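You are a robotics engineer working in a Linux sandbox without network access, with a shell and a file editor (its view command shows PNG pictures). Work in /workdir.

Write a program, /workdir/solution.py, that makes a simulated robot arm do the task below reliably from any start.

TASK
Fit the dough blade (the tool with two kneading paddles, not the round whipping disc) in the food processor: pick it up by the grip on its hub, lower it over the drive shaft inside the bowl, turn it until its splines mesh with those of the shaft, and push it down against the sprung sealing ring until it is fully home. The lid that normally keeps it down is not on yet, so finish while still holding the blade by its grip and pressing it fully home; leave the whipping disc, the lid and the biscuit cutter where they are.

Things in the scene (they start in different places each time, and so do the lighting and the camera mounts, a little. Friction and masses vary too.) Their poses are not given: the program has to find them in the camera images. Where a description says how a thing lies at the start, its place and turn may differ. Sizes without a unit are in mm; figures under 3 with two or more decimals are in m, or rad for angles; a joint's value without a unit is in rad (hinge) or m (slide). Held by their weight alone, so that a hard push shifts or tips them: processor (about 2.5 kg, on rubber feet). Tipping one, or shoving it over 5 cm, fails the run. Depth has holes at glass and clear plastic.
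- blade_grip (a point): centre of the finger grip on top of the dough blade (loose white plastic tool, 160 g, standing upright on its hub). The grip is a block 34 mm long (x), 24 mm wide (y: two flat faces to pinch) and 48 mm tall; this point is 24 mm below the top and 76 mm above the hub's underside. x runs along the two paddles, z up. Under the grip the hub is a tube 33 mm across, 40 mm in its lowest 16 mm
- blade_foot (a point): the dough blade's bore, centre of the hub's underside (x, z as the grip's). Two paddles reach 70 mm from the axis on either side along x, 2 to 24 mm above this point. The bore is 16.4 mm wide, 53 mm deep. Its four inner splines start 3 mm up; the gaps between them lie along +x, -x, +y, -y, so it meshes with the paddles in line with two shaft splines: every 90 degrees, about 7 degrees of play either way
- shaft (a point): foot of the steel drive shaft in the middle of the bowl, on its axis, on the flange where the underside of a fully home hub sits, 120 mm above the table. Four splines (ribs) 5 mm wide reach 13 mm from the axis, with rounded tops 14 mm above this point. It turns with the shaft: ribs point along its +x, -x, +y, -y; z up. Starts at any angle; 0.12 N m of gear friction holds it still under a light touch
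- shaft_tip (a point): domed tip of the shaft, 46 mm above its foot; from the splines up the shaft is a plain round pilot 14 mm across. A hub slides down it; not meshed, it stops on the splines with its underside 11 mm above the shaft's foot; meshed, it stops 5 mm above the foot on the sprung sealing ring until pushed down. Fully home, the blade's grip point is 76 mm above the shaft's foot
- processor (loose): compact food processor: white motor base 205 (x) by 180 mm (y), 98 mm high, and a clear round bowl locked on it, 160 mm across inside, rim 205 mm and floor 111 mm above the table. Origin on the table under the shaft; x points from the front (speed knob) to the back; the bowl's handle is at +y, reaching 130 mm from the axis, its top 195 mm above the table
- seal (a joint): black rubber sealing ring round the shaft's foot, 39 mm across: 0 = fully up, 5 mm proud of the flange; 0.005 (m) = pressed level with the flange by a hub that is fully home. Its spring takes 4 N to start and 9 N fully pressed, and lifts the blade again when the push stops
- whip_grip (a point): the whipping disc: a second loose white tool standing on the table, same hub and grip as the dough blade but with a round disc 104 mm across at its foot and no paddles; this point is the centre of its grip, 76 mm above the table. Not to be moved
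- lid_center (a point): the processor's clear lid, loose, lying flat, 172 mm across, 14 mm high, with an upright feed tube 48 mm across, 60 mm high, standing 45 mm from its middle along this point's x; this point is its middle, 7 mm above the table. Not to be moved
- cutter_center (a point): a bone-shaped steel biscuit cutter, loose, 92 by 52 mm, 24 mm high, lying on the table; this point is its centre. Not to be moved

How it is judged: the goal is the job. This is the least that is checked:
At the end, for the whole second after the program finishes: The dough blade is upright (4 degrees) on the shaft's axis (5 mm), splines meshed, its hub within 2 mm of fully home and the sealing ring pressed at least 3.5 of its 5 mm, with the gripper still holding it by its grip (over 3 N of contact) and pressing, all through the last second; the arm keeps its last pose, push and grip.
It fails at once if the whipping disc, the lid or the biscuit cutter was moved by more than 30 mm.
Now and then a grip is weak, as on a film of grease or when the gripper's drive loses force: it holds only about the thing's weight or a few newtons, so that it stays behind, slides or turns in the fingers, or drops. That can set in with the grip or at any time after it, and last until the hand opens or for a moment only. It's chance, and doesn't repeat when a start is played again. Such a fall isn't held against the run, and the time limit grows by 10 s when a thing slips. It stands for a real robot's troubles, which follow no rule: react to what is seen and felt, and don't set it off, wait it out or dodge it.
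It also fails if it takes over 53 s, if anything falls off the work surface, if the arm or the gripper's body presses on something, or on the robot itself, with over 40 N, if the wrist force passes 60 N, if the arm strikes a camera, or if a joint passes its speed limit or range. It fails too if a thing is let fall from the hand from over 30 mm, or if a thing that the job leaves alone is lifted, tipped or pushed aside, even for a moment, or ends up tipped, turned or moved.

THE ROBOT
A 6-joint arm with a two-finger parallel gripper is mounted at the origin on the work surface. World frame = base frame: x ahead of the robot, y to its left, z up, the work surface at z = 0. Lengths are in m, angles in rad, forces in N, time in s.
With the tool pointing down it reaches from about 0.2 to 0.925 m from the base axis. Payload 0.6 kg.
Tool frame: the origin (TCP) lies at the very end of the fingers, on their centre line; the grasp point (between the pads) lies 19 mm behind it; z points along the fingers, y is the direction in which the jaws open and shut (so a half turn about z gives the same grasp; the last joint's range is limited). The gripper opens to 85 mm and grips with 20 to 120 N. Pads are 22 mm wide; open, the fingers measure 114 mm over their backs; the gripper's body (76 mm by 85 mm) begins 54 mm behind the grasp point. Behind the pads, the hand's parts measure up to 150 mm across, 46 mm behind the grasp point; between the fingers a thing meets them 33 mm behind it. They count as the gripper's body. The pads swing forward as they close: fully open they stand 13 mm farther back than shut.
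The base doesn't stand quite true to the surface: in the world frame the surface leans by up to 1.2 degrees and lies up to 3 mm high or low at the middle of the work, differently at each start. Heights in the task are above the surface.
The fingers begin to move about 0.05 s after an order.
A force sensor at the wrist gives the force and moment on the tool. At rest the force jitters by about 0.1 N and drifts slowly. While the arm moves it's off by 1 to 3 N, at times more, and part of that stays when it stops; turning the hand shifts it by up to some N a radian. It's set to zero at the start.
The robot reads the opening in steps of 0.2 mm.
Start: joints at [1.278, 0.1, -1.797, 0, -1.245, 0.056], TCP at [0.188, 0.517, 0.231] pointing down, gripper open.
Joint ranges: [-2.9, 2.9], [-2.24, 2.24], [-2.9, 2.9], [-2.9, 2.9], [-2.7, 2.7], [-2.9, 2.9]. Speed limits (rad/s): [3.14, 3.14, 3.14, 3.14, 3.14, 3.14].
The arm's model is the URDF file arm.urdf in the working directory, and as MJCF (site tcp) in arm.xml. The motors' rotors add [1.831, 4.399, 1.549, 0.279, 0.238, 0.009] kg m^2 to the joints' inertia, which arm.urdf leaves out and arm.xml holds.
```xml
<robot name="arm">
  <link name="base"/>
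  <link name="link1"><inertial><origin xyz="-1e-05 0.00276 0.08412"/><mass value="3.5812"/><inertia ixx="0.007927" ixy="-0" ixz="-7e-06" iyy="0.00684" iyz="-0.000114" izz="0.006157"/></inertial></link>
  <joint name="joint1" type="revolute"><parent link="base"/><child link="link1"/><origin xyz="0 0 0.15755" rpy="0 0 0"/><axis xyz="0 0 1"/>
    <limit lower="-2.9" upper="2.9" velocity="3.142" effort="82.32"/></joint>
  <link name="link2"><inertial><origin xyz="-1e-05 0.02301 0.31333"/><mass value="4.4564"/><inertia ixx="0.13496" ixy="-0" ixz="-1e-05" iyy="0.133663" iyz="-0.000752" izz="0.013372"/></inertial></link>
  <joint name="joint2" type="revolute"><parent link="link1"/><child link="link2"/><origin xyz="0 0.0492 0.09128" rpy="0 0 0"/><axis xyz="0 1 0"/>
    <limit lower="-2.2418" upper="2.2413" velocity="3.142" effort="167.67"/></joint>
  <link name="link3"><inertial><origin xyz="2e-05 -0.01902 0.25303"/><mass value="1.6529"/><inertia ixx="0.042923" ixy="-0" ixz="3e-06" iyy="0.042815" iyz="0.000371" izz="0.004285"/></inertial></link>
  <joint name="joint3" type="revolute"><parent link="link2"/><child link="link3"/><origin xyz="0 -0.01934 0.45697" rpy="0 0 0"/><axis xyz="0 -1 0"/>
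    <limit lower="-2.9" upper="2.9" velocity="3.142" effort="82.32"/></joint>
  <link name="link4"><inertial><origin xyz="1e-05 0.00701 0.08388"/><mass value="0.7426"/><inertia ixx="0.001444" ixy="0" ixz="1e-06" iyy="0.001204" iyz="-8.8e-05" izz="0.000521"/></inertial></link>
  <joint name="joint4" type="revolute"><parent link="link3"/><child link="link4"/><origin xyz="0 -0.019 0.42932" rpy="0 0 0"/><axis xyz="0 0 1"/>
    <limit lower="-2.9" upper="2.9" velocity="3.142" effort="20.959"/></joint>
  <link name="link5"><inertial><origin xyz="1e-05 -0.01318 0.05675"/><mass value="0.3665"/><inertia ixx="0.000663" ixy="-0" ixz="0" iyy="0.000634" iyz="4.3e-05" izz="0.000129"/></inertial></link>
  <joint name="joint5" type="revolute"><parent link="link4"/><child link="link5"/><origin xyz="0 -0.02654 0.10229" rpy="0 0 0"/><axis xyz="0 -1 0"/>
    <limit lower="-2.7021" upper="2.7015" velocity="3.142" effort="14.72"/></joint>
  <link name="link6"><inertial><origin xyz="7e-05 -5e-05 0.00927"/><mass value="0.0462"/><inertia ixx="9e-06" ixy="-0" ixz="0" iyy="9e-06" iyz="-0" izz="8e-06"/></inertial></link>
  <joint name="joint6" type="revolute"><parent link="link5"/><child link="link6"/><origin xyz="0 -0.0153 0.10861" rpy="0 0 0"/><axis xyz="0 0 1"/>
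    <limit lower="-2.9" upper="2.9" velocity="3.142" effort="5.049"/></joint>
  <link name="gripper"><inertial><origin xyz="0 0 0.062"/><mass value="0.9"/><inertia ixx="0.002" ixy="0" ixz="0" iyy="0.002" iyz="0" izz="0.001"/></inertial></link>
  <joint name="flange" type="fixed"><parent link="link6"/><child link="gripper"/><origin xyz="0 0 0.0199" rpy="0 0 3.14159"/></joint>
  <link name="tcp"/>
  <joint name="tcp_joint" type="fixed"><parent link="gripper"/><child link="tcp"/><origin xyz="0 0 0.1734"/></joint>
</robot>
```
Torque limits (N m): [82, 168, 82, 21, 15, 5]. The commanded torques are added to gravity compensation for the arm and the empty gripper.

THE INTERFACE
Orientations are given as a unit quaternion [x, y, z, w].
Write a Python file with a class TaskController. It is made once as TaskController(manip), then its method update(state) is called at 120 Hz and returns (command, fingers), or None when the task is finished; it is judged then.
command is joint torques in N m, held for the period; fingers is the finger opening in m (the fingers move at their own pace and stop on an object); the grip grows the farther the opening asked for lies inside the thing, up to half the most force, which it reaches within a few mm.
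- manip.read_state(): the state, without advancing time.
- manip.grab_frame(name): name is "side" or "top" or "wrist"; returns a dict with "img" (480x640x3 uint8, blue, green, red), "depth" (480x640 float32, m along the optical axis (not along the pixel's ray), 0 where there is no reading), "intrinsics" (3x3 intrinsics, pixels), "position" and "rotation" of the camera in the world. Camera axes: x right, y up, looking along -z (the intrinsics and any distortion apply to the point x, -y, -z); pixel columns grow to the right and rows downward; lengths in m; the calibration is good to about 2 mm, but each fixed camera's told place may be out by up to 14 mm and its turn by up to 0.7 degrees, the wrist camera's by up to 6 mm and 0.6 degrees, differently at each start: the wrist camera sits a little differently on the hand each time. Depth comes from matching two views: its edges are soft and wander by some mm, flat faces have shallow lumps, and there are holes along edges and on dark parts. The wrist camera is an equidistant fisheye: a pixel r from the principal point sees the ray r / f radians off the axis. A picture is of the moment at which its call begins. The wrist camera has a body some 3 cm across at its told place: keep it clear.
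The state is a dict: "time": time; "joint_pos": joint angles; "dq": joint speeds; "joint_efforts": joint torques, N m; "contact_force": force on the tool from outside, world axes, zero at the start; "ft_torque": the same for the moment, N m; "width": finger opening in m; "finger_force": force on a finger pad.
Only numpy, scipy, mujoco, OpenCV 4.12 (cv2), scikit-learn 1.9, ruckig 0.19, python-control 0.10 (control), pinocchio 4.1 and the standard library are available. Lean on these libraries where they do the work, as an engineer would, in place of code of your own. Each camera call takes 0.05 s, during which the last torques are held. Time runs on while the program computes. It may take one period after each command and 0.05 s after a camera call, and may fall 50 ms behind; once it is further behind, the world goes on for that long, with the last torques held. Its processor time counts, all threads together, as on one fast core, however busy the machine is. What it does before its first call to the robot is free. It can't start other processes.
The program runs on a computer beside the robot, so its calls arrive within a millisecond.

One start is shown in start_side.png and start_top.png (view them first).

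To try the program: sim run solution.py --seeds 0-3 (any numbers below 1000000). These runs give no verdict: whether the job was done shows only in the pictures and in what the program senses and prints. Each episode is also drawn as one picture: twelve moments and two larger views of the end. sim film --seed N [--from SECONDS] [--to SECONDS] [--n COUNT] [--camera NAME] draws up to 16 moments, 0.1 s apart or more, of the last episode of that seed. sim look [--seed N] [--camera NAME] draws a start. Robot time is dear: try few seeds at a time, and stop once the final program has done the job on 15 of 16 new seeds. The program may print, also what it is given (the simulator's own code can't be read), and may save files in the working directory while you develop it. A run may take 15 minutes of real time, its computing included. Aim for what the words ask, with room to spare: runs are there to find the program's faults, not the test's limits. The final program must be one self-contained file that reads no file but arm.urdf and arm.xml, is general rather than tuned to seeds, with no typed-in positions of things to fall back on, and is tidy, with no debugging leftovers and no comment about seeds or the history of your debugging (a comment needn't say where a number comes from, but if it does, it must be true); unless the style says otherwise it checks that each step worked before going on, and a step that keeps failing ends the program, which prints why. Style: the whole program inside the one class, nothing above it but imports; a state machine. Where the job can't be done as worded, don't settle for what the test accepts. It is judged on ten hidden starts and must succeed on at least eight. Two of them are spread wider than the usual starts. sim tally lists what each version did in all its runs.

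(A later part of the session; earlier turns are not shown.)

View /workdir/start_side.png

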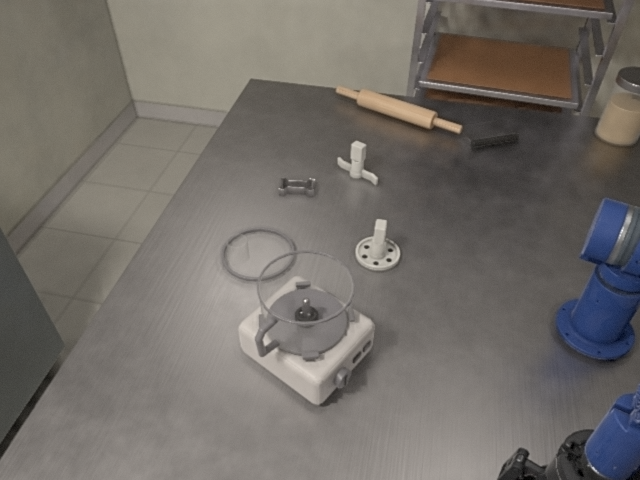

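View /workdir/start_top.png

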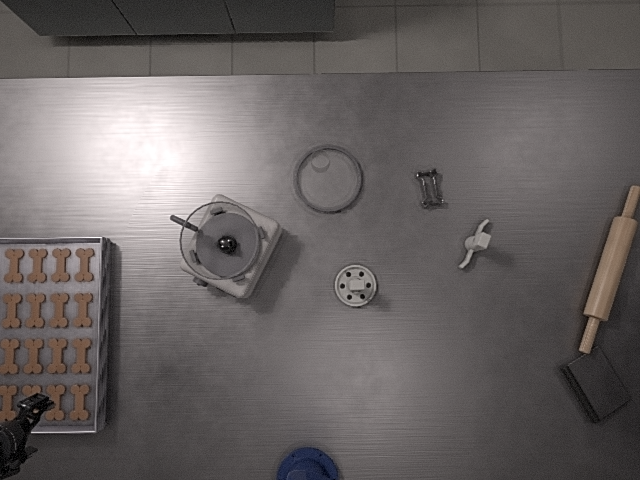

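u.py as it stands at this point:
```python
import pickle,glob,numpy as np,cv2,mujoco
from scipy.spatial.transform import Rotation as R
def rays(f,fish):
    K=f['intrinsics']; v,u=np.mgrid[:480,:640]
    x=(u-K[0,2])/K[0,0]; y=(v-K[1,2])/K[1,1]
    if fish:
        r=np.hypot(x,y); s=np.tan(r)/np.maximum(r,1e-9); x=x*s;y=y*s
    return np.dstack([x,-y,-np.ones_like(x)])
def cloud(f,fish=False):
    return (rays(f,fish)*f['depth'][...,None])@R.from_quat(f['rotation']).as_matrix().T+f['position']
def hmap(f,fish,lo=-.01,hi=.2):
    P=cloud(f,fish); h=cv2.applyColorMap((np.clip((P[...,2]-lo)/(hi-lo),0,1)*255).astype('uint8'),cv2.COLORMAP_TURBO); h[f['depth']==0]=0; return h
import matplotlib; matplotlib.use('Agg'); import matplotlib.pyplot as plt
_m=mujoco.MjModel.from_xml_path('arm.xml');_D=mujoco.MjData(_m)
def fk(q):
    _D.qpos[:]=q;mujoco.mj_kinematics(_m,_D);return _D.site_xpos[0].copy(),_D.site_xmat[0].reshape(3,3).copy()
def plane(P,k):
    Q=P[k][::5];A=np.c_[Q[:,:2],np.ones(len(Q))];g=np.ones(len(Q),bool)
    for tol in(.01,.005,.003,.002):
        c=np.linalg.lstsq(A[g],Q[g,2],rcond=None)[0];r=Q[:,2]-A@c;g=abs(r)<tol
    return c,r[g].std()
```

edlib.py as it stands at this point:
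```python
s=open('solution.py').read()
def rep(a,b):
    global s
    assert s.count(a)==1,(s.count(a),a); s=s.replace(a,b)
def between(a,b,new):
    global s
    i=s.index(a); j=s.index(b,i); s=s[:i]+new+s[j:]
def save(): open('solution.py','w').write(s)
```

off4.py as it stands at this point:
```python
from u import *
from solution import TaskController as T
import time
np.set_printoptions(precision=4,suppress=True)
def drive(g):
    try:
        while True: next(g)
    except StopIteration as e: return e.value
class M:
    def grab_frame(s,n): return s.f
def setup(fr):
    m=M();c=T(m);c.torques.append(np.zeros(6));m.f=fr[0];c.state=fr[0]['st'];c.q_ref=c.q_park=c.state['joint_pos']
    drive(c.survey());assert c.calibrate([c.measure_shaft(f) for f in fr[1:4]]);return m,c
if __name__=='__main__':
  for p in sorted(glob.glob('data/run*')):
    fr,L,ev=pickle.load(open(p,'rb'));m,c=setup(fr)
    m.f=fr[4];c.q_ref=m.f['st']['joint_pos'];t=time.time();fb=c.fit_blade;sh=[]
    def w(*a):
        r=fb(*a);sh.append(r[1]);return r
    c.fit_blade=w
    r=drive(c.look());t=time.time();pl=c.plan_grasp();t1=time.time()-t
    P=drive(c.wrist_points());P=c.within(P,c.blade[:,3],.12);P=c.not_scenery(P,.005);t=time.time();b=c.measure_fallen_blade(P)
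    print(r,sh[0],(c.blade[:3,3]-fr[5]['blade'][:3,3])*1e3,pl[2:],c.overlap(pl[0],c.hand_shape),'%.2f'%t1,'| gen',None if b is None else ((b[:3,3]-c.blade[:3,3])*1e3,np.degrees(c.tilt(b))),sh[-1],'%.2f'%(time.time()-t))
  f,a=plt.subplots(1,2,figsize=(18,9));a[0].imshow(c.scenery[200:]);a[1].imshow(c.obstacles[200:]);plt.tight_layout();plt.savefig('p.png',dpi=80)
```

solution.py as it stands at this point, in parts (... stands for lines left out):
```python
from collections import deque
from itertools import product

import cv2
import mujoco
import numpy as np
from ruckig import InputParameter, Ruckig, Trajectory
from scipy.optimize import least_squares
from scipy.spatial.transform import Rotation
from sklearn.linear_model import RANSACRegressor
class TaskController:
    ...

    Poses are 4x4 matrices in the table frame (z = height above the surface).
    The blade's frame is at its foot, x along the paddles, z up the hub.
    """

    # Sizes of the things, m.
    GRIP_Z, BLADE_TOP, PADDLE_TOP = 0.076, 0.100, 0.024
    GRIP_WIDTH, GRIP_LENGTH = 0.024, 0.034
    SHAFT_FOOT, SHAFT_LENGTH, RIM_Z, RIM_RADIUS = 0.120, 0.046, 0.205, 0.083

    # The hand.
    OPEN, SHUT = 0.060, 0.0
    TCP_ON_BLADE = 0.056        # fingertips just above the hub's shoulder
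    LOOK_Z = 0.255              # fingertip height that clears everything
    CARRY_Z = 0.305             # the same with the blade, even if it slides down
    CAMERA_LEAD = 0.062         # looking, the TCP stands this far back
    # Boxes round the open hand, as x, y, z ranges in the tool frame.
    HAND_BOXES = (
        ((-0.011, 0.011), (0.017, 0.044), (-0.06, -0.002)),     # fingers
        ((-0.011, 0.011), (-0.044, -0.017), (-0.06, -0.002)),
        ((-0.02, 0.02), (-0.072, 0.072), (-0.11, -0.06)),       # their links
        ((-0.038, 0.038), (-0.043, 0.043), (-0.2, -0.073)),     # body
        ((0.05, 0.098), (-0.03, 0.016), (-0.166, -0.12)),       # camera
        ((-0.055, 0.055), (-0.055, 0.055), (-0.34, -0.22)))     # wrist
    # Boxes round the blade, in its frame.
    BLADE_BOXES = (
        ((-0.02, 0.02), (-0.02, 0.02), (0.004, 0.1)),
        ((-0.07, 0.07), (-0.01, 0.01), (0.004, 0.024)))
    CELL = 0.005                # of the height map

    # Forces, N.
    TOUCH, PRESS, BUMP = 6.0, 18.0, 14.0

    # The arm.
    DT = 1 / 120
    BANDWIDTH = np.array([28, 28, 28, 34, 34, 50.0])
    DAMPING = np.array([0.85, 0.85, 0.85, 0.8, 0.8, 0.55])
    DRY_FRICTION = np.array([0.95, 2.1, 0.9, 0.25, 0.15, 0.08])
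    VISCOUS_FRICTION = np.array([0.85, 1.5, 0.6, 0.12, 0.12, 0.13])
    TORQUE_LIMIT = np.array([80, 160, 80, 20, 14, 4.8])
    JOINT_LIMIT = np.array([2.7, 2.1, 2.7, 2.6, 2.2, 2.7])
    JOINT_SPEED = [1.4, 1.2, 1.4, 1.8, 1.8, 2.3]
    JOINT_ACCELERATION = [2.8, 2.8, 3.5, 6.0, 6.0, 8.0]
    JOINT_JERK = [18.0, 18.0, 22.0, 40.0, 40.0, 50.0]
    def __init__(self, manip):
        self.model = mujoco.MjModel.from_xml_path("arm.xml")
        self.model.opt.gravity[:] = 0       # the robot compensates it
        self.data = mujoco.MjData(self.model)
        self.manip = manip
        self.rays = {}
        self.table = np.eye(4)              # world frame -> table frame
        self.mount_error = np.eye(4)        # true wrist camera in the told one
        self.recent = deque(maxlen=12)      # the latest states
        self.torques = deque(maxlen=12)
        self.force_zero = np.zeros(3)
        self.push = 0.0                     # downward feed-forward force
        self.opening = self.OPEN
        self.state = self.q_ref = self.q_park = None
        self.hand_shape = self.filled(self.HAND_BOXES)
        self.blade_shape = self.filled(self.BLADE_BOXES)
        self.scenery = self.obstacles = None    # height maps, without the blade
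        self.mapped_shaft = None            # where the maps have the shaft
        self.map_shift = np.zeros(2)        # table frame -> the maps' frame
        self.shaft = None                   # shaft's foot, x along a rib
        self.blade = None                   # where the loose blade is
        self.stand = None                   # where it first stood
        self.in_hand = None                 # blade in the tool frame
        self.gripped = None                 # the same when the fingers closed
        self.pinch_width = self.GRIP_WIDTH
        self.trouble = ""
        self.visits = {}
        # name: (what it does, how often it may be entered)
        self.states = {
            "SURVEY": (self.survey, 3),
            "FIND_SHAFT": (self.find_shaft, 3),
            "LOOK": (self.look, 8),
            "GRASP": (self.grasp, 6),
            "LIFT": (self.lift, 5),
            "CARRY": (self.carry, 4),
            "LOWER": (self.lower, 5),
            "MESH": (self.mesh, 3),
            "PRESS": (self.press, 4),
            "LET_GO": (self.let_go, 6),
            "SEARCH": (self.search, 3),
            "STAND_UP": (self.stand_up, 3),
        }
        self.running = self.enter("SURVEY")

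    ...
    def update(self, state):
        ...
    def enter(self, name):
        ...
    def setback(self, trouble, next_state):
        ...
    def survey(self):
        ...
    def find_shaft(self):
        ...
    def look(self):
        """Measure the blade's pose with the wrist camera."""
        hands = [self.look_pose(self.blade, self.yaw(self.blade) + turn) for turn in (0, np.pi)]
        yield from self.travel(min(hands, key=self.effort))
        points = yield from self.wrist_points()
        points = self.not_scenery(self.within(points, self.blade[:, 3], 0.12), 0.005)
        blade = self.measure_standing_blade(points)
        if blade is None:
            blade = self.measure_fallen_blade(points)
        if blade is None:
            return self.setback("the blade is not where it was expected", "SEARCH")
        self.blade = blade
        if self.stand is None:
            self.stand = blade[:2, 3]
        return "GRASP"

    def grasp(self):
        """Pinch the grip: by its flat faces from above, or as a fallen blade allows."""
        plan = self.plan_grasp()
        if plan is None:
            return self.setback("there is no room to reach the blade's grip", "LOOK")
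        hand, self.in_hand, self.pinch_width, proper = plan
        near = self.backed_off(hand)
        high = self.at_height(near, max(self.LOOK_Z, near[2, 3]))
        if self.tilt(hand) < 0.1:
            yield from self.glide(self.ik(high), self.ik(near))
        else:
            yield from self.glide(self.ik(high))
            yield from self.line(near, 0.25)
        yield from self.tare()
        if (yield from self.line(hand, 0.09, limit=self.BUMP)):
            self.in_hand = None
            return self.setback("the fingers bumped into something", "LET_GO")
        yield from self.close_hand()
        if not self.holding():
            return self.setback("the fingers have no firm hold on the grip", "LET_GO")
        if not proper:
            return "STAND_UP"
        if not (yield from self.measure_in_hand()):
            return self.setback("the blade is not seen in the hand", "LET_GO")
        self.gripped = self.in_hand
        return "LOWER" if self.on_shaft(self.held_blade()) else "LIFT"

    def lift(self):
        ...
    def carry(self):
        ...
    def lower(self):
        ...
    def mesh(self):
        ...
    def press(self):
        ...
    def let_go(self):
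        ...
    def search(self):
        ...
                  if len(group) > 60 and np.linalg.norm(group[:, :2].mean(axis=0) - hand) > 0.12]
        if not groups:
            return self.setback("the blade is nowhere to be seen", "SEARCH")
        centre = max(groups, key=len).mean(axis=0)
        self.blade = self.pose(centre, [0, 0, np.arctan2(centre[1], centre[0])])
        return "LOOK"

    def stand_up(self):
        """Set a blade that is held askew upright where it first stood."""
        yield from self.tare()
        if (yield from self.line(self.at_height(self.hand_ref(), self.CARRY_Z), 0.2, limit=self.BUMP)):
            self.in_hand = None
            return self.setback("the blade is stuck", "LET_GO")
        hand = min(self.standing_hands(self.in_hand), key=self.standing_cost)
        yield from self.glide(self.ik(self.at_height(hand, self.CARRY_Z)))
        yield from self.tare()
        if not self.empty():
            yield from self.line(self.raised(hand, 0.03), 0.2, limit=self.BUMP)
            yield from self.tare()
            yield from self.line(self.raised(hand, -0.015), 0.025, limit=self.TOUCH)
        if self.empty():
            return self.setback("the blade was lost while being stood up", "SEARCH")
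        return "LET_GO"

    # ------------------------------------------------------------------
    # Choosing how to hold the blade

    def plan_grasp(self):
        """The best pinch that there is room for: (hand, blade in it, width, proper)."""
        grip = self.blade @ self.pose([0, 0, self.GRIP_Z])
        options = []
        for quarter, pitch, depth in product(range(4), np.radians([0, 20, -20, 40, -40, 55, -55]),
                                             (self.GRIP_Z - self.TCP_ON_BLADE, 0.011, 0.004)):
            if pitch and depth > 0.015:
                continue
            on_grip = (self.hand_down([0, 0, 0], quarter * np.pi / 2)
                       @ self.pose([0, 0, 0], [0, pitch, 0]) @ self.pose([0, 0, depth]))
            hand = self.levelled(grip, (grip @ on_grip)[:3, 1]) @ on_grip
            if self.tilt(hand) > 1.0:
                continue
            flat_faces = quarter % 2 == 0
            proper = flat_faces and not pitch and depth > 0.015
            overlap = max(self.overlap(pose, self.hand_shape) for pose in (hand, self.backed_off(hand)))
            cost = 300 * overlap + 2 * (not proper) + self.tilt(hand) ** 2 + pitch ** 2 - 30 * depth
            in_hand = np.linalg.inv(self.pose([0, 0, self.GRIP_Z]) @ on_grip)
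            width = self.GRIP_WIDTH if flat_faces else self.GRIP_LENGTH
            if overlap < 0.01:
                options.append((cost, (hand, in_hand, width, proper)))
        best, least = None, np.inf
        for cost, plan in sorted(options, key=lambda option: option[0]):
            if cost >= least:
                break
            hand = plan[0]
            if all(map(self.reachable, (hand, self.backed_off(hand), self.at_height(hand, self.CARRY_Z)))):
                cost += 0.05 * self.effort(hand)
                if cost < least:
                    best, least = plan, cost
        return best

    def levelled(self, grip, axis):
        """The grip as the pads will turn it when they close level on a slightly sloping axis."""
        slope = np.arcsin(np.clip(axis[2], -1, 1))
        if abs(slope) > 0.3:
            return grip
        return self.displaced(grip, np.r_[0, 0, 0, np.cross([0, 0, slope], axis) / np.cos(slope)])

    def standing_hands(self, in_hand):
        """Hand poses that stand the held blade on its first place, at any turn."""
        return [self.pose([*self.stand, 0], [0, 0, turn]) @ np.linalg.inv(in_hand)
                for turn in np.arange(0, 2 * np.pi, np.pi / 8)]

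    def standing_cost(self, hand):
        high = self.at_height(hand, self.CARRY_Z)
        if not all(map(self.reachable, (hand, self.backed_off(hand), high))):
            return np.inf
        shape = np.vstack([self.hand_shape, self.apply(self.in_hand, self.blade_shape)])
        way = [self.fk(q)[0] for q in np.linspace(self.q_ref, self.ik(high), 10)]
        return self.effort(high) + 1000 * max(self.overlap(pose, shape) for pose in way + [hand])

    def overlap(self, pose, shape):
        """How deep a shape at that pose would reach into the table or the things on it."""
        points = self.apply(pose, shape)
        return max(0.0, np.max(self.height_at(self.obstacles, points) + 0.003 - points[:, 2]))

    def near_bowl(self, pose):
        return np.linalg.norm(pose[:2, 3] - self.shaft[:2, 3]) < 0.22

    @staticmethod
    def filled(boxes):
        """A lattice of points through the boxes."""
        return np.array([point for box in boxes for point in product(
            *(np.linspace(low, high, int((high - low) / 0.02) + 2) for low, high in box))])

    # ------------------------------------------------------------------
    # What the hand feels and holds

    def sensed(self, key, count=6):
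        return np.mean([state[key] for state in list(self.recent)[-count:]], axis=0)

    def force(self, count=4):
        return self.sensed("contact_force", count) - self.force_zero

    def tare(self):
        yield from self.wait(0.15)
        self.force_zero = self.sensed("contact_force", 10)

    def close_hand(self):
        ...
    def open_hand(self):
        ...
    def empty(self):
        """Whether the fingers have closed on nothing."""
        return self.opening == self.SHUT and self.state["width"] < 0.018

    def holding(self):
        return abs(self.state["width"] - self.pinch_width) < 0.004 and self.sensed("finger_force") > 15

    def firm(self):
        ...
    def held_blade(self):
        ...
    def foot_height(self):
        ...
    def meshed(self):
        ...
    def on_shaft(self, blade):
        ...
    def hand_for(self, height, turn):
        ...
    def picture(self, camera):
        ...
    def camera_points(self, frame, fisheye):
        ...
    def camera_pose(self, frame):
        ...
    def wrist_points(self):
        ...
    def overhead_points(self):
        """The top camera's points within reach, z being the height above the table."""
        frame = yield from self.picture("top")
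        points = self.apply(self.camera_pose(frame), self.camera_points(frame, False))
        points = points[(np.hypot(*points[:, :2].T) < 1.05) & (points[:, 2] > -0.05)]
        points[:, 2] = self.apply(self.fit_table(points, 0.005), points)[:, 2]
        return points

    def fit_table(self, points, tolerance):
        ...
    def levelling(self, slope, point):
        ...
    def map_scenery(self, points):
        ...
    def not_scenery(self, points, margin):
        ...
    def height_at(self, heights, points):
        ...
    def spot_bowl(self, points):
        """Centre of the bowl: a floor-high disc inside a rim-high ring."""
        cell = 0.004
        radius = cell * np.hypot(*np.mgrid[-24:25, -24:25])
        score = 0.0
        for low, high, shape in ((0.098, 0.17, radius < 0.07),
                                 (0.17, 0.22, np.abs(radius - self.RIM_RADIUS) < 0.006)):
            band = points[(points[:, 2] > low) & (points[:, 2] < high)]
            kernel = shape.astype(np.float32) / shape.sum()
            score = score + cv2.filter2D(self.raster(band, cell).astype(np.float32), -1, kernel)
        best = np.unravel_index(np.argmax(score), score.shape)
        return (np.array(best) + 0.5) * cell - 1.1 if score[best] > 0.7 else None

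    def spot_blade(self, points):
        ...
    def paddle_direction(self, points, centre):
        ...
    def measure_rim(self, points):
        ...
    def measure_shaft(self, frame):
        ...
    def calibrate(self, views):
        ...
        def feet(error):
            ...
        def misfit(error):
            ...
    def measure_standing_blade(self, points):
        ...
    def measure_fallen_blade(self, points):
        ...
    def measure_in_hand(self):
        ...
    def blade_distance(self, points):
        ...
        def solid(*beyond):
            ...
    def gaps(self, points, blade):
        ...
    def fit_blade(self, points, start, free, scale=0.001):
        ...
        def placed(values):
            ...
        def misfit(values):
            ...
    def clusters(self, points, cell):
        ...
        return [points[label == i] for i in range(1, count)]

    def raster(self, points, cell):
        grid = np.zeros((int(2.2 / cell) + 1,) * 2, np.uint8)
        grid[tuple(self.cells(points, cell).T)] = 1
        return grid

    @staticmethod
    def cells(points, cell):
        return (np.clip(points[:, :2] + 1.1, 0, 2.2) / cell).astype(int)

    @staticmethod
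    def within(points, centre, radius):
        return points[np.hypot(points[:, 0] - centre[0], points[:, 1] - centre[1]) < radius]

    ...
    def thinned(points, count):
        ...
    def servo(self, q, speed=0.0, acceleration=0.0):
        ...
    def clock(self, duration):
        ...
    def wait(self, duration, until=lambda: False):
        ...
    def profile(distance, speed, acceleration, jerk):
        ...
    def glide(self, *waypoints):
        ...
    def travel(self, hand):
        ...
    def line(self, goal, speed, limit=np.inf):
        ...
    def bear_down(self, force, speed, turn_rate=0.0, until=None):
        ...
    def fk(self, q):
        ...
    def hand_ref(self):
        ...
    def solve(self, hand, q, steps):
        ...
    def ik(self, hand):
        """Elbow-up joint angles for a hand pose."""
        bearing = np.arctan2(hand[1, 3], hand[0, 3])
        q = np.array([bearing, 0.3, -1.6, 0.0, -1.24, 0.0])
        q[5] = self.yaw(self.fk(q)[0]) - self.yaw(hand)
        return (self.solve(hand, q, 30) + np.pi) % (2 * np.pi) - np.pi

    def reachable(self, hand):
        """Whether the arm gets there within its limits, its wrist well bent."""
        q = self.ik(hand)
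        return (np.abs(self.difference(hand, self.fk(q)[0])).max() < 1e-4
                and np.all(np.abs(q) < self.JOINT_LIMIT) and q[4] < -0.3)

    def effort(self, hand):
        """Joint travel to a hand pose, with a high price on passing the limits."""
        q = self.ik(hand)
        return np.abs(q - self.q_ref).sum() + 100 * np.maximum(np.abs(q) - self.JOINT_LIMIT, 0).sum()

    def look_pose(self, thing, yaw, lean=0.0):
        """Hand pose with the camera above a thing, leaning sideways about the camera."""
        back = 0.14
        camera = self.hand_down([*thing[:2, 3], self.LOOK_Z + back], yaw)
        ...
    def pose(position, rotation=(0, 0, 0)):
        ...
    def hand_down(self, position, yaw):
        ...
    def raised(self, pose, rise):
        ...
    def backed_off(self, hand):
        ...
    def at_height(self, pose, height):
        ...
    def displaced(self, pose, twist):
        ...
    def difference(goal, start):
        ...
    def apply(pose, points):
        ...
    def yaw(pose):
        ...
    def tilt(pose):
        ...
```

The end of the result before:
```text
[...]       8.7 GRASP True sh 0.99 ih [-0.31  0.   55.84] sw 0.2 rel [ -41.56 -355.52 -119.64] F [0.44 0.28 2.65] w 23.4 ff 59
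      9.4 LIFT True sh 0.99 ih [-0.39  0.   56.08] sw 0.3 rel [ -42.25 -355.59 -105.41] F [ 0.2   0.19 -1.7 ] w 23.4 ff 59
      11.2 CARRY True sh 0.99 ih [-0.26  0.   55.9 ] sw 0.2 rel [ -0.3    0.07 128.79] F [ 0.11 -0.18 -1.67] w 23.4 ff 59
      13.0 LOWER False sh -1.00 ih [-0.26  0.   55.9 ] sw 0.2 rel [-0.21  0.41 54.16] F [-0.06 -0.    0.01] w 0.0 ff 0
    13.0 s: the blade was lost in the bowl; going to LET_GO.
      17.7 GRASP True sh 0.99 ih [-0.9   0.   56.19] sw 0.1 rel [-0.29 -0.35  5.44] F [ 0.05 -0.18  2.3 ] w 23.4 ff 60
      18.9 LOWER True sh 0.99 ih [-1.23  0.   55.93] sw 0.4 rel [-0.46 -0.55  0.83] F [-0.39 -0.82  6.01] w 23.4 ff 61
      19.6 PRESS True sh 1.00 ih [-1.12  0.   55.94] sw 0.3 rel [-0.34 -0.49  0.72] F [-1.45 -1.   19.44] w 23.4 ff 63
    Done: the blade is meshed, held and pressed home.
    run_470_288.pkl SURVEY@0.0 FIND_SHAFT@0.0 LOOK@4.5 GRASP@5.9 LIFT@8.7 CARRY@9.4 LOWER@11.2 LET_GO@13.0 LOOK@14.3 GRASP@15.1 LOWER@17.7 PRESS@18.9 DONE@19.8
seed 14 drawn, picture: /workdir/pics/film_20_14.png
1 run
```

```bash
cd /workdir; python -c "
from u import *
np.set_printoptions(precision=3,suppress=True)
im=[]
for n in ('453_156','520_247'):
    fr,L,ev=pickle.load(open(f'data/run_{n}.pkl','rb'));f=fr[-1];im.append(np.hstack([f['img'],hmap(f,True,0,.25)]));b=f['blade'].copy();b[:3,3]-=f['shaft'][:3,3];print(b)
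cv2.imwrite('m.png',np.vstack(im))"
```

View /workdir/m.png

```text
[[ 0.508  0.858 -0.074 -0.022]
 [ 0.458 -0.196  0.867 -0.024]
 [ 0.729 -0.474 -0.493  0.058]
 [ 0.     0.     0.     1.   ]]
[[-0.6    0.241 -0.762  0.021]
 [-0.351  0.777  0.522 -0.046]
 [ 0.718  0.581 -0.382  0.048]
 [ 0.     0.     0.     1.   ]]
```

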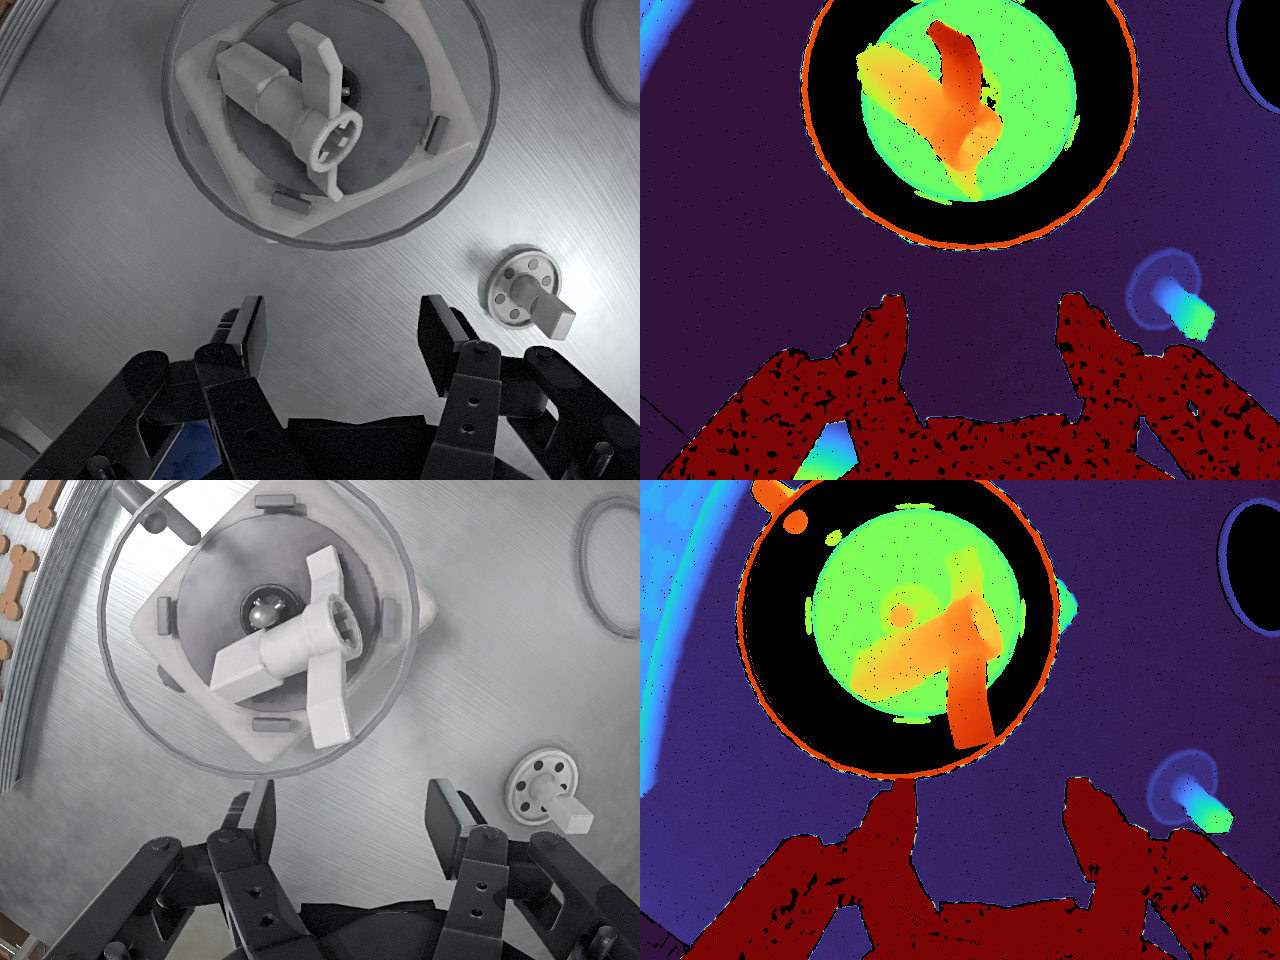

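```bash
cd /workdir; python - <<'E'
from edlib import *
rep("GRIP_WIDTH, GRIP_LENGTH = 0.024, 0.034","GRIP_WIDTH, GRIP_LENGTH, PADDLE_THICKNESS = 0.024, 0.034, 0.007")
rep("from collections import deque\n","from collections import deque, namedtuple\n")
rep("""    CELL = 0.005                # of the height map
""","""    CELL = 0.005                # of the height maps

    # A way to hold the blade: the hand's pose in the blade's frame, the width
    # between the pads, what it costs, and the state that it leads to.
    Pinch = namedtuple("Pinch", "hand width cost purpose")
""")
rep("""        self.scenery = self.obstacles""","""        self.pinches = list(self.possible_pinches())
        self.scenery = self.obstacles""")
rep("        self.pinch_width = self.GRIP_WIDTH\n","        self.pinch = None                   # how it is held\n")
rep("""            "STAND_UP": (self.stand_up, 3),
""","""            "STAND_UP": (self.stand_up, 3),
            "LAY_DOWN": (self.lay_down, 2),
""")
rep('''"""Pinch the grip: by its flat faces from above, or as a fallen blade allows."""''','''"""Pinch the grip's flat faces from above, or whatever a fallen blade offers."""''')
rep("""        hand, self.in_hand, self.pinch_width, proper = plan
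""","""        hand, self.pinch = plan
""")
rep("there is no room to reach the blade's grip","there is no room to reach the blade")
rep("""            self.in_hand = None
            return self.setback("the fingers bumped into something", "LET_GO")
""","""            return self.setback("the fingers bumped into something", "LET_GO")
        self.in_hand = np.linalg.inv(self.pinch.hand)
""")
rep("have no firm hold on the grip","have no firm hold")
rep("""        if not proper:
            return "STAND_UP"
""","""        if self.pinch.purpose != "LIFT":
            return self.pinch.purpose
""")
between("    def stand_up(self):","    def overlap(self",'''    def stand_up(self):
        """Set a blade that is held askew upright on the table."""
        return (yield from self.set_down(np.eye(4)))

    def lay_down(self):
        """Put a blade that is held by a paddle on the table, where its grip can be reached."""
        tilts = [self.hand_down([0, 0, 0], 0) @ self.pose([0, 0, 0], [roll, pitch, 0]) @ self.in_hand
                 for roll, pitch in product((-0.7, -0.35, 0, 0.35, 0.7), (-0.5, -0.25, 0, 0.25, 0.5))]
        rests = [self.pose([0, 0, -self.apply(blade, self.blade_shape)[:, 2].min()]) @ blade
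                 for blade in tilts]
        lowest = min(rests, key=lambda blade: self.apply(blade, self.blade_shape)[:, 2].mean())
        lowest[:2, 3] -= self.apply(lowest, self.blade_shape)[:, :2].mean(axis=0)
        return (yield from self.set_down(lowest))

    def set_down(self, rest):
        """Take the blade to a clear spot and lower it, lying like `rest`, until it touches."""
        yield from self.tare()
        if (yield from self.line(self.at_height(self.hand_ref(), self.CARRY_Z), 0.2, limit=self.BUMP)):
            return self.setback("the blade is stuck", "LET_GO")
        spot = self.clear_spot()
        hand = min((self.pose([*spot, 0], [0, 0, turn]) @ rest @ np.linalg.inv(self.in_hand)
                    for turn in np.arange(0, 2 * np.pi, np.pi / 8)), key=self.placing_cost)
        yield from self.glide(self.ik(self.at_height(hand, self.CARRY_Z)))
        yield from self.tare()
        if not self.empty() and not (yield from self.line(self.raised(hand, 0.02), 0.25, self.BUMP)):
            yield from self.tare()
            yield from self.line(self.raised(hand, -0.04), 0.03, limit=self.TOUCH)
        if self.empty():
            return self.setback("the blade was lost before it was set down", "SEARCH")
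        return "LET_GO"

    # ------------------------------------------------------------------
    # Choosing how to hold the blade and where to put it

    def possible_pinches(self):
        def hand(site, turn, pitch, depth):
            return self.hand_down(site, turn) @ self.pose([0, 0, 0], [0, pitch, 0]) @ self.pose([0, 0, depth])

        for turn in (0, np.pi):
            yield self.Pinch(self.hand_down([0, 0, self.TCP_ON_BLADE], turn), self.GRIP_WIDTH, 0, "LIFT")
        for quarter, pitch, depth in product(range(4), np.radians([0, 20, -20, 40, -40, 55, -55]),
                                             (0.011, 0.004)):
            yield self.Pinch(hand([0, 0, self.GRIP_Z], quarter * np.pi / 2, pitch, depth),
                             self.GRIP_LENGTH if quarter % 2 else self.GRIP_WIDTH,
                             2.5 + pitch ** 2 - 30 * depth, "STAND_UP")
        for side, turn, pitch in product((-1, 1), (0, np.pi), np.radians(np.arange(0, 360, 20))):
            on_paddle = hand([side * 0.058, side * -0.004, 0.013], turn - 0.38, pitch, 0.009)
            if self.blade_distance(self.apply(on_paddle, self.hand_shape)).min() > 0:
                yield self.Pinch(on_paddle, self.PADDLE_THICKNESS, 5, "LAY_DOWN")

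    def plan_grasp(self):
        """The best pinch that there is room and reach for, as (hand pose, pinch)."""
        options = []
        for pinch in self.pinches:
            hand = self.blade @ pinch.hand
            if pinch.purpose == "STAND_UP":
                hand = self.levelled(hand)
            if hand[2, 2] < -np.cos(1.0):
                overlap = max(self.overlap(pose, self.hand_shape) for pose in (hand, self.backed_off(hand)))
                if overlap < 0.01:
                    options.append((pinch.cost + 300 * overlap + self.tilt(hand) ** 2, hand, pinch))
        best, least = None, np.inf
        for cost, hand, pinch in sorted(options, key=lambda option: option[0]):
            if cost < least and self.reachable(hand):
                cost += 0.05 * self.effort(hand)
                if cost < least:
                    best, least = (hand, pinch), cost
        return best

    def levelled(self, hand):
        """Level jaws that slope a little: closing, they will roll the blade into line."""
        axis = hand[:3, 1]
        slope = np.arcsin(np.clip(axis[2], -1, 1))
        if abs(slope) > 0.3:
            return hand
        return self.displaced(hand, np.r_[0, 0, 0, np.cross([0, 0, slope], axis) / np.cos(slope)])

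    def clear_spot(self):
        """A place on the table within easy reach, well clear of things and near the hand."""
        room = self.CELL * cv2.distanceTransform((self.obstacles == 0).astype(np.uint8), cv2.DIST_L2, 5)
        spots = (np.argwhere(room > 0) + 0.5) * self.CELL - self.MAP_REACH - self.map_shift
        score = (np.minimum(room[room > 0], 0.16)
                 - np.maximum(np.abs(np.hypot(*spots.T) - 0.47) - 0.08, 0)
                 - 0.1 * np.linalg.norm(spots - self.hand_ref()[:2, 3], axis=1))
        return spots[np.argmax(score)]

    def placing_cost(self, hand):
        if not self.reachable(hand):
            return np.inf
        high = self.at_height(hand, self.CARRY_Z)
        shape = np.vstack([self.hand_shape, self.apply(self.in_hand, self.blade_shape)])
        way = [self.fk(q)[0] for q in np.linspace(self.q_ref, self.ik(high), 10)]
        return self.effort(high) + 1000 * max(self.overlap(pose, shape) for pose in way + [hand])

''')
between("    def reachable(self, hand):","    def effort(",'''    def reachable(self, hand):
        """Whether the arm gets to a pose and back up from it, within its limits, wrist well bent."""
        for pose in (hand, self.backed_off(hand), self.at_height(hand, self.CARRY_Z)):
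            q = self.ik(pose)
            missed = np.abs(self.difference(pose, self.fk(q)[0])).max() > 1e-4
            if missed or np.any(np.abs(q) > self.JOINT_LIMIT) or q[4] > -0.3:
                return False
        return True

''')
rep('''self.state["width"] < 0.018''','''self.state["width"] < 0.6 * self.pinch.width''')
rep("self.pinch_width) < 0.004","self.pinch.width) < 0.004")
rep("""        if self.stand is None:
            self.stand = blade[:2, 3]
""","")
rep("        self.stand = None                   # where it first stood\n","")
rep("    CELL = 0.005                # of the height maps","    CELL, MAP_REACH = 0.005, 1.1    # the height maps' grain and half width")
rep("cell - 1.1 if","cell - self.MAP_REACH if")
rep("int(2.2 / cell)","int(2 * self.MAP_REACH / cell)")
rep("""    @staticmethod
    def cells(points, cell):
        return (np.clip(points[:, :2] + 1.1, 0, 2.2) / cell).astype(int)""","""    def cells(self, points, cell):
        return (np.clip(points[:, :2] + self.MAP_REACH, 0, 2 * self.MAP_REACH) / cell).astype(int)""")
rep("(np.hypot(*points[:, :2].T) < 1.05)","(np.hypot(*points[:, :2].T) < self.MAP_REACH)")
save()
E
cat > off5.py <<'E'
from off4 import *
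for n in ('453_156','520_247','441_162'):
    fr,L,ev=pickle.load(open(f'data/run_{n}.pkl','rb'));m,c=setup(fr)
    f=[f for f in fr if f['tag']=='LOOK'][1];m.f=f;c.blade=f['blade'];c.q_ref=f['st']['joint_pos'];drive(c.look())
    t=time.time();pl=c.plan_grasp();print(n,len(c.pinches),time.time()-t)
    print(sorted((round(c.overlap(c.blade@p.hand,c.hand_shape),3),round(c.tilt(c.blade@p.hand),2),p.purpose) for p in c.pinches if (c.blade@p.hand)[2,2]<-.54)[:6])
    if pl:
        print(pl[0],pl[1][1:],c.ik(pl[0]));c.pinch=pl[1];c.in_hand=np.linalg.inv(pl[1].hand);c.q_ref=c.ik(pl[0]);c.recent.append(c.state);c.state['width']=.06
        t=time.time();print(drive(getattr(c,pl[1].purpose.lower())()),c.clear_spot());b=c.raised(c.hand_ref(),.04)@c.in_hand;print(b,c.apply(b,c.blade_shape).mean(0),c.q_ref,time.time()-t)
E
python off5.py
```

```text
453_156 106 0.0046765804290771484
[(0.0, np.float64(0.18), 'LAY_DOWN'), (0.0, np.float64(0.18), 'LAY_DOWN'), (0.0, np.float64(0.39), 'LAY_DOWN'), (0.0, np.float64(0.39), 'LAY_DOWN'), (0.0, np.float64(0.39), 'LAY_DOWN'), (0.0, np.float64(0.39), 'LAY_DOWN')]
[[ 0.0098  0.9846 -0.1746  0.455 ]
 [ 1.     -0.0094  0.0028  0.1716]
 [ 0.0011 -0.1747 -0.9846  0.2065]
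 [ 0.      0.      0.      1.    ]] (0.007, 5, 'LAY_DOWN') [ 0.395   0.0849 -1.8719  0.0578 -1.3382 -1.1829]
LET_GO [0.2059 0.3294]
[[-0.6577 -0.465  -0.5926  0.2264]
 [-0.5954 -0.161   0.7871  0.3022]
 [-0.4614  0.8705 -0.171   0.0451]
 [ 0.      0.      0.      1.    ]] [0.2059 0.3294 0.0392] [ 0.7201  0.5173 -1.8769  0.4293 -1.3825 -1.4609] 0.1571645736694336
520_247 106 0.0011758804321289062
[(np.float64(0.047), np.float64(0.95), 'LAY_DOWN'), (np.float64(0.047), np.float64(0.95), 'LAY_DOWN'), (np.float64(0.049), np.float64(0.95), 'LAY_DOWN'), (np.float64(0.049), np.float64(0.95), 'LAY_DOWN'), (np.float64(0.115), np.float64(0.95), 'LAY_DOWN'), (np.float64(0.115), np.float64(0.95), 'LAY_DOWN')]
441_162 106 0.007601022720336914
[(0.0, np.float64(0.71), 'STAND_UP'), (0.0, np.float64(0.71), 'STAND_UP'), (0.0, np.float64(0.97), 'STAND_UP'), (np.float64(0.003), np.float64(0.71), 'STAND_UP'), (np.float64(0.003), np.float64(0.71), 'STAND_UP'), (np.float64(0.003), np.float64(0.97), 'STAND_UP')]
[[ 0.4996 -0.7532 -0.4278  0.6418]
 [-0.5721 -0.6578  0.4899 -0.1445]
 [-0.6504 -0.     -0.7596  0.0111]
 [ 0.      0.      0.      1.    ]] (0.034, np.float64(3.3014676948547934), 'STAND_UP') [-0.3266  0.9387 -1.1571  0.3313 -1.6677  0.4514]
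LET_GO [ 0.5315 -0.1356]
[[-0.9239  0.3827  0.      0.5315]
 [-0.3827 -0.9239  0.     -0.1406]
 [ 0.      0.      1.      0.    ]
 [ 0.      0.      0.      1.    ]] [ 0.5315 -0.1406  0.0346] [-0.4948  0.8047 -1.4664  0.5454 -1.6781 -2.6378] 0.19792819023132324
```

```bash
cd /workdir; python - <<'E'
from edlib import *
between("        for side, turn, pitch in product((-1, 1)","    def plan_grasp",'''        # Last resorts: the hub's tube, and the root and the end of each paddle.
        sites = [([0, 0, 0.04], turn, self.HUB_WIDTH) for turn in np.arange(0, np.pi, np.pi / 8)]
        for side in (-1, 1):
            sites += [([side * 0.037, 0, 0.013], 0, self.PADDLE_THICKNESS),
                      ([side * 0.058, side * -0.004, 0.013], -0.38, self.PADDLE_THICKNESS)]
        for (site, turn, width), flip, pitch in product(sites, (0, np.pi), np.radians(range(0, 360, 15))):
            pose = hand(site, turn + flip, pitch, 0.008)
            if np.all(self.blade_distance(self.apply(pose, self.hand_shape[self.beyond_pads(width)])) > 0.002):
                yield self.Pinch(pose, width, 5, "LAY_DOWN")

''')
rep("self.hand_shape[self.beyond_pads(width)]","self.hand_shape")
rep("""    GRIP_WIDTH, GRIP_LENGTH, PADDLE_THICKNESS = 0.024, 0.034, 0.007""","""    GRIP_WIDTH, GRIP_LENGTH, HUB_WIDTH, PADDLE_THICKNESS = 0.024, 0.034, 0.033, 0.007""")
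rep("(0.017, 0.044)","(0.021, 0.044)");rep("(-0.044, -0.017)","(-0.044, -0.021)")
rep("held by a paddle on","held by hub or paddle on")
rep("within easy reach, well clear of things and near the hand","within easy reach, well clear of things, ahead if possible")
rep("""                 - 0.1 * np.linalg.norm(spots - self.hand_ref()[:2, 3], axis=1))""","""                 - 0.15 * np.abs(spots[:, 1]))""")
rep("""            if missed or np.any(np.abs(q) > self.JOINT_LIMIT) or q[4] > -0.3:""","""            cramped = np.hypot(*self.apply(pose, np.array([0, 0, -0.3]))[:2]) < 0.2
            if missed or cramped or np.any(np.abs(q) > self.JOINT_LIMIT) or q[4] > -0.3:""")
save()
E
python off5.py
```

```text
453_156 270 0.014913320541381836
[(0.0, np.float64(0.18), 'LAY_DOWN'), (0.0, np.float64(0.18), 'LAY_DOWN'), (0.0, np.float64(0.31), 'LAY_DOWN'), (0.0, np.float64(0.31), 'LAY_DOWN'), (0.0, np.float64(0.32), 'LAY_DOWN'), (0.0, np.float64(0.32), 'LAY_DOWN')]
[[ 0.0098  0.9846 -0.1746  0.4552]
 [ 1.     -0.0094  0.0028  0.1716]
 [ 0.0011 -0.1747 -0.9846  0.2075]
 [ 0.      0.      0.      1.    ]] (0.007, 5, 'LAY_DOWN') [ 0.3949  0.0844 -1.8705  0.0578 -1.3401 -1.1829]
LET_GO [ 0.2759 -0.2756]
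[[-0.2984  0.0292  0.954   0.2429]
 [ 0.8355  0.4912  0.2463 -0.2841]
 [-0.4614  0.8705 -0.171   0.0451]
 [ 0.      0.      0.      1.    ]] [ 0.2759 -0.2756  0.0392] [-1.1475  0.4694 -1.9316  0.509  -1.3452 -1.4262] 0.1618361473083496
520_247 270 0.0051996707916259766
[(np.float64(0.027), np.float64(0.4), 'LAY_DOWN'), (np.float64(0.027), np.float64(0.4), 'LAY_DOWN'), (np.float64(0.03), np.float64(0.66), 'LAY_DOWN'), (np.float64(0.03), np.float64(0.66), 'LAY_DOWN'), (np.float64(0.046), np.float64(0.92), 'LAY_DOWN'), (np.float64(0.046), np.float64(0.92), 'LAY_DOWN')]
441_162 270 0.01016855239868164
[(0.0, np.float64(0.1), 'LAY_DOWN'), (0.0, np.float64(0.1), 'LAY_DOWN'), (0.0, np.float64(0.16), 'LAY_DOWN'), (0.0, np.float64(0.16), 'LAY_DOWN'), (0.0, np.float64(0.36), 'LAY_DOWN'), (0.0, np.float64(0.36), 'LAY_DOWN')]
[[ 0.4996 -0.7532 -0.4278  0.6418]
 [-0.5721 -0.6578  0.4899 -0.1445]
 [-0.6504 -0.     -0.7596  0.0111]
 [ 0.      0.      0.      1.    ]] (0.034, np.float64(3.3014676948547934), 'STAND_UP') [-0.3266  0.9387 -1.1571  0.3313 -1.6677  0.4514]
LET_GO [ 0.3765 -0.1106]
[[-1.      0.      0.      0.3765]
 [-0.     -1.      0.     -0.1106]
 [ 0.      0.      1.      0.    ]
 [ 0.      0.      0.      1.    ]] [ 0.3765 -0.1106  0.0346] [-0.7133  0.5056 -2.0028  0.6773 -1.4172 -2.6784] 0.17039084434509277
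```

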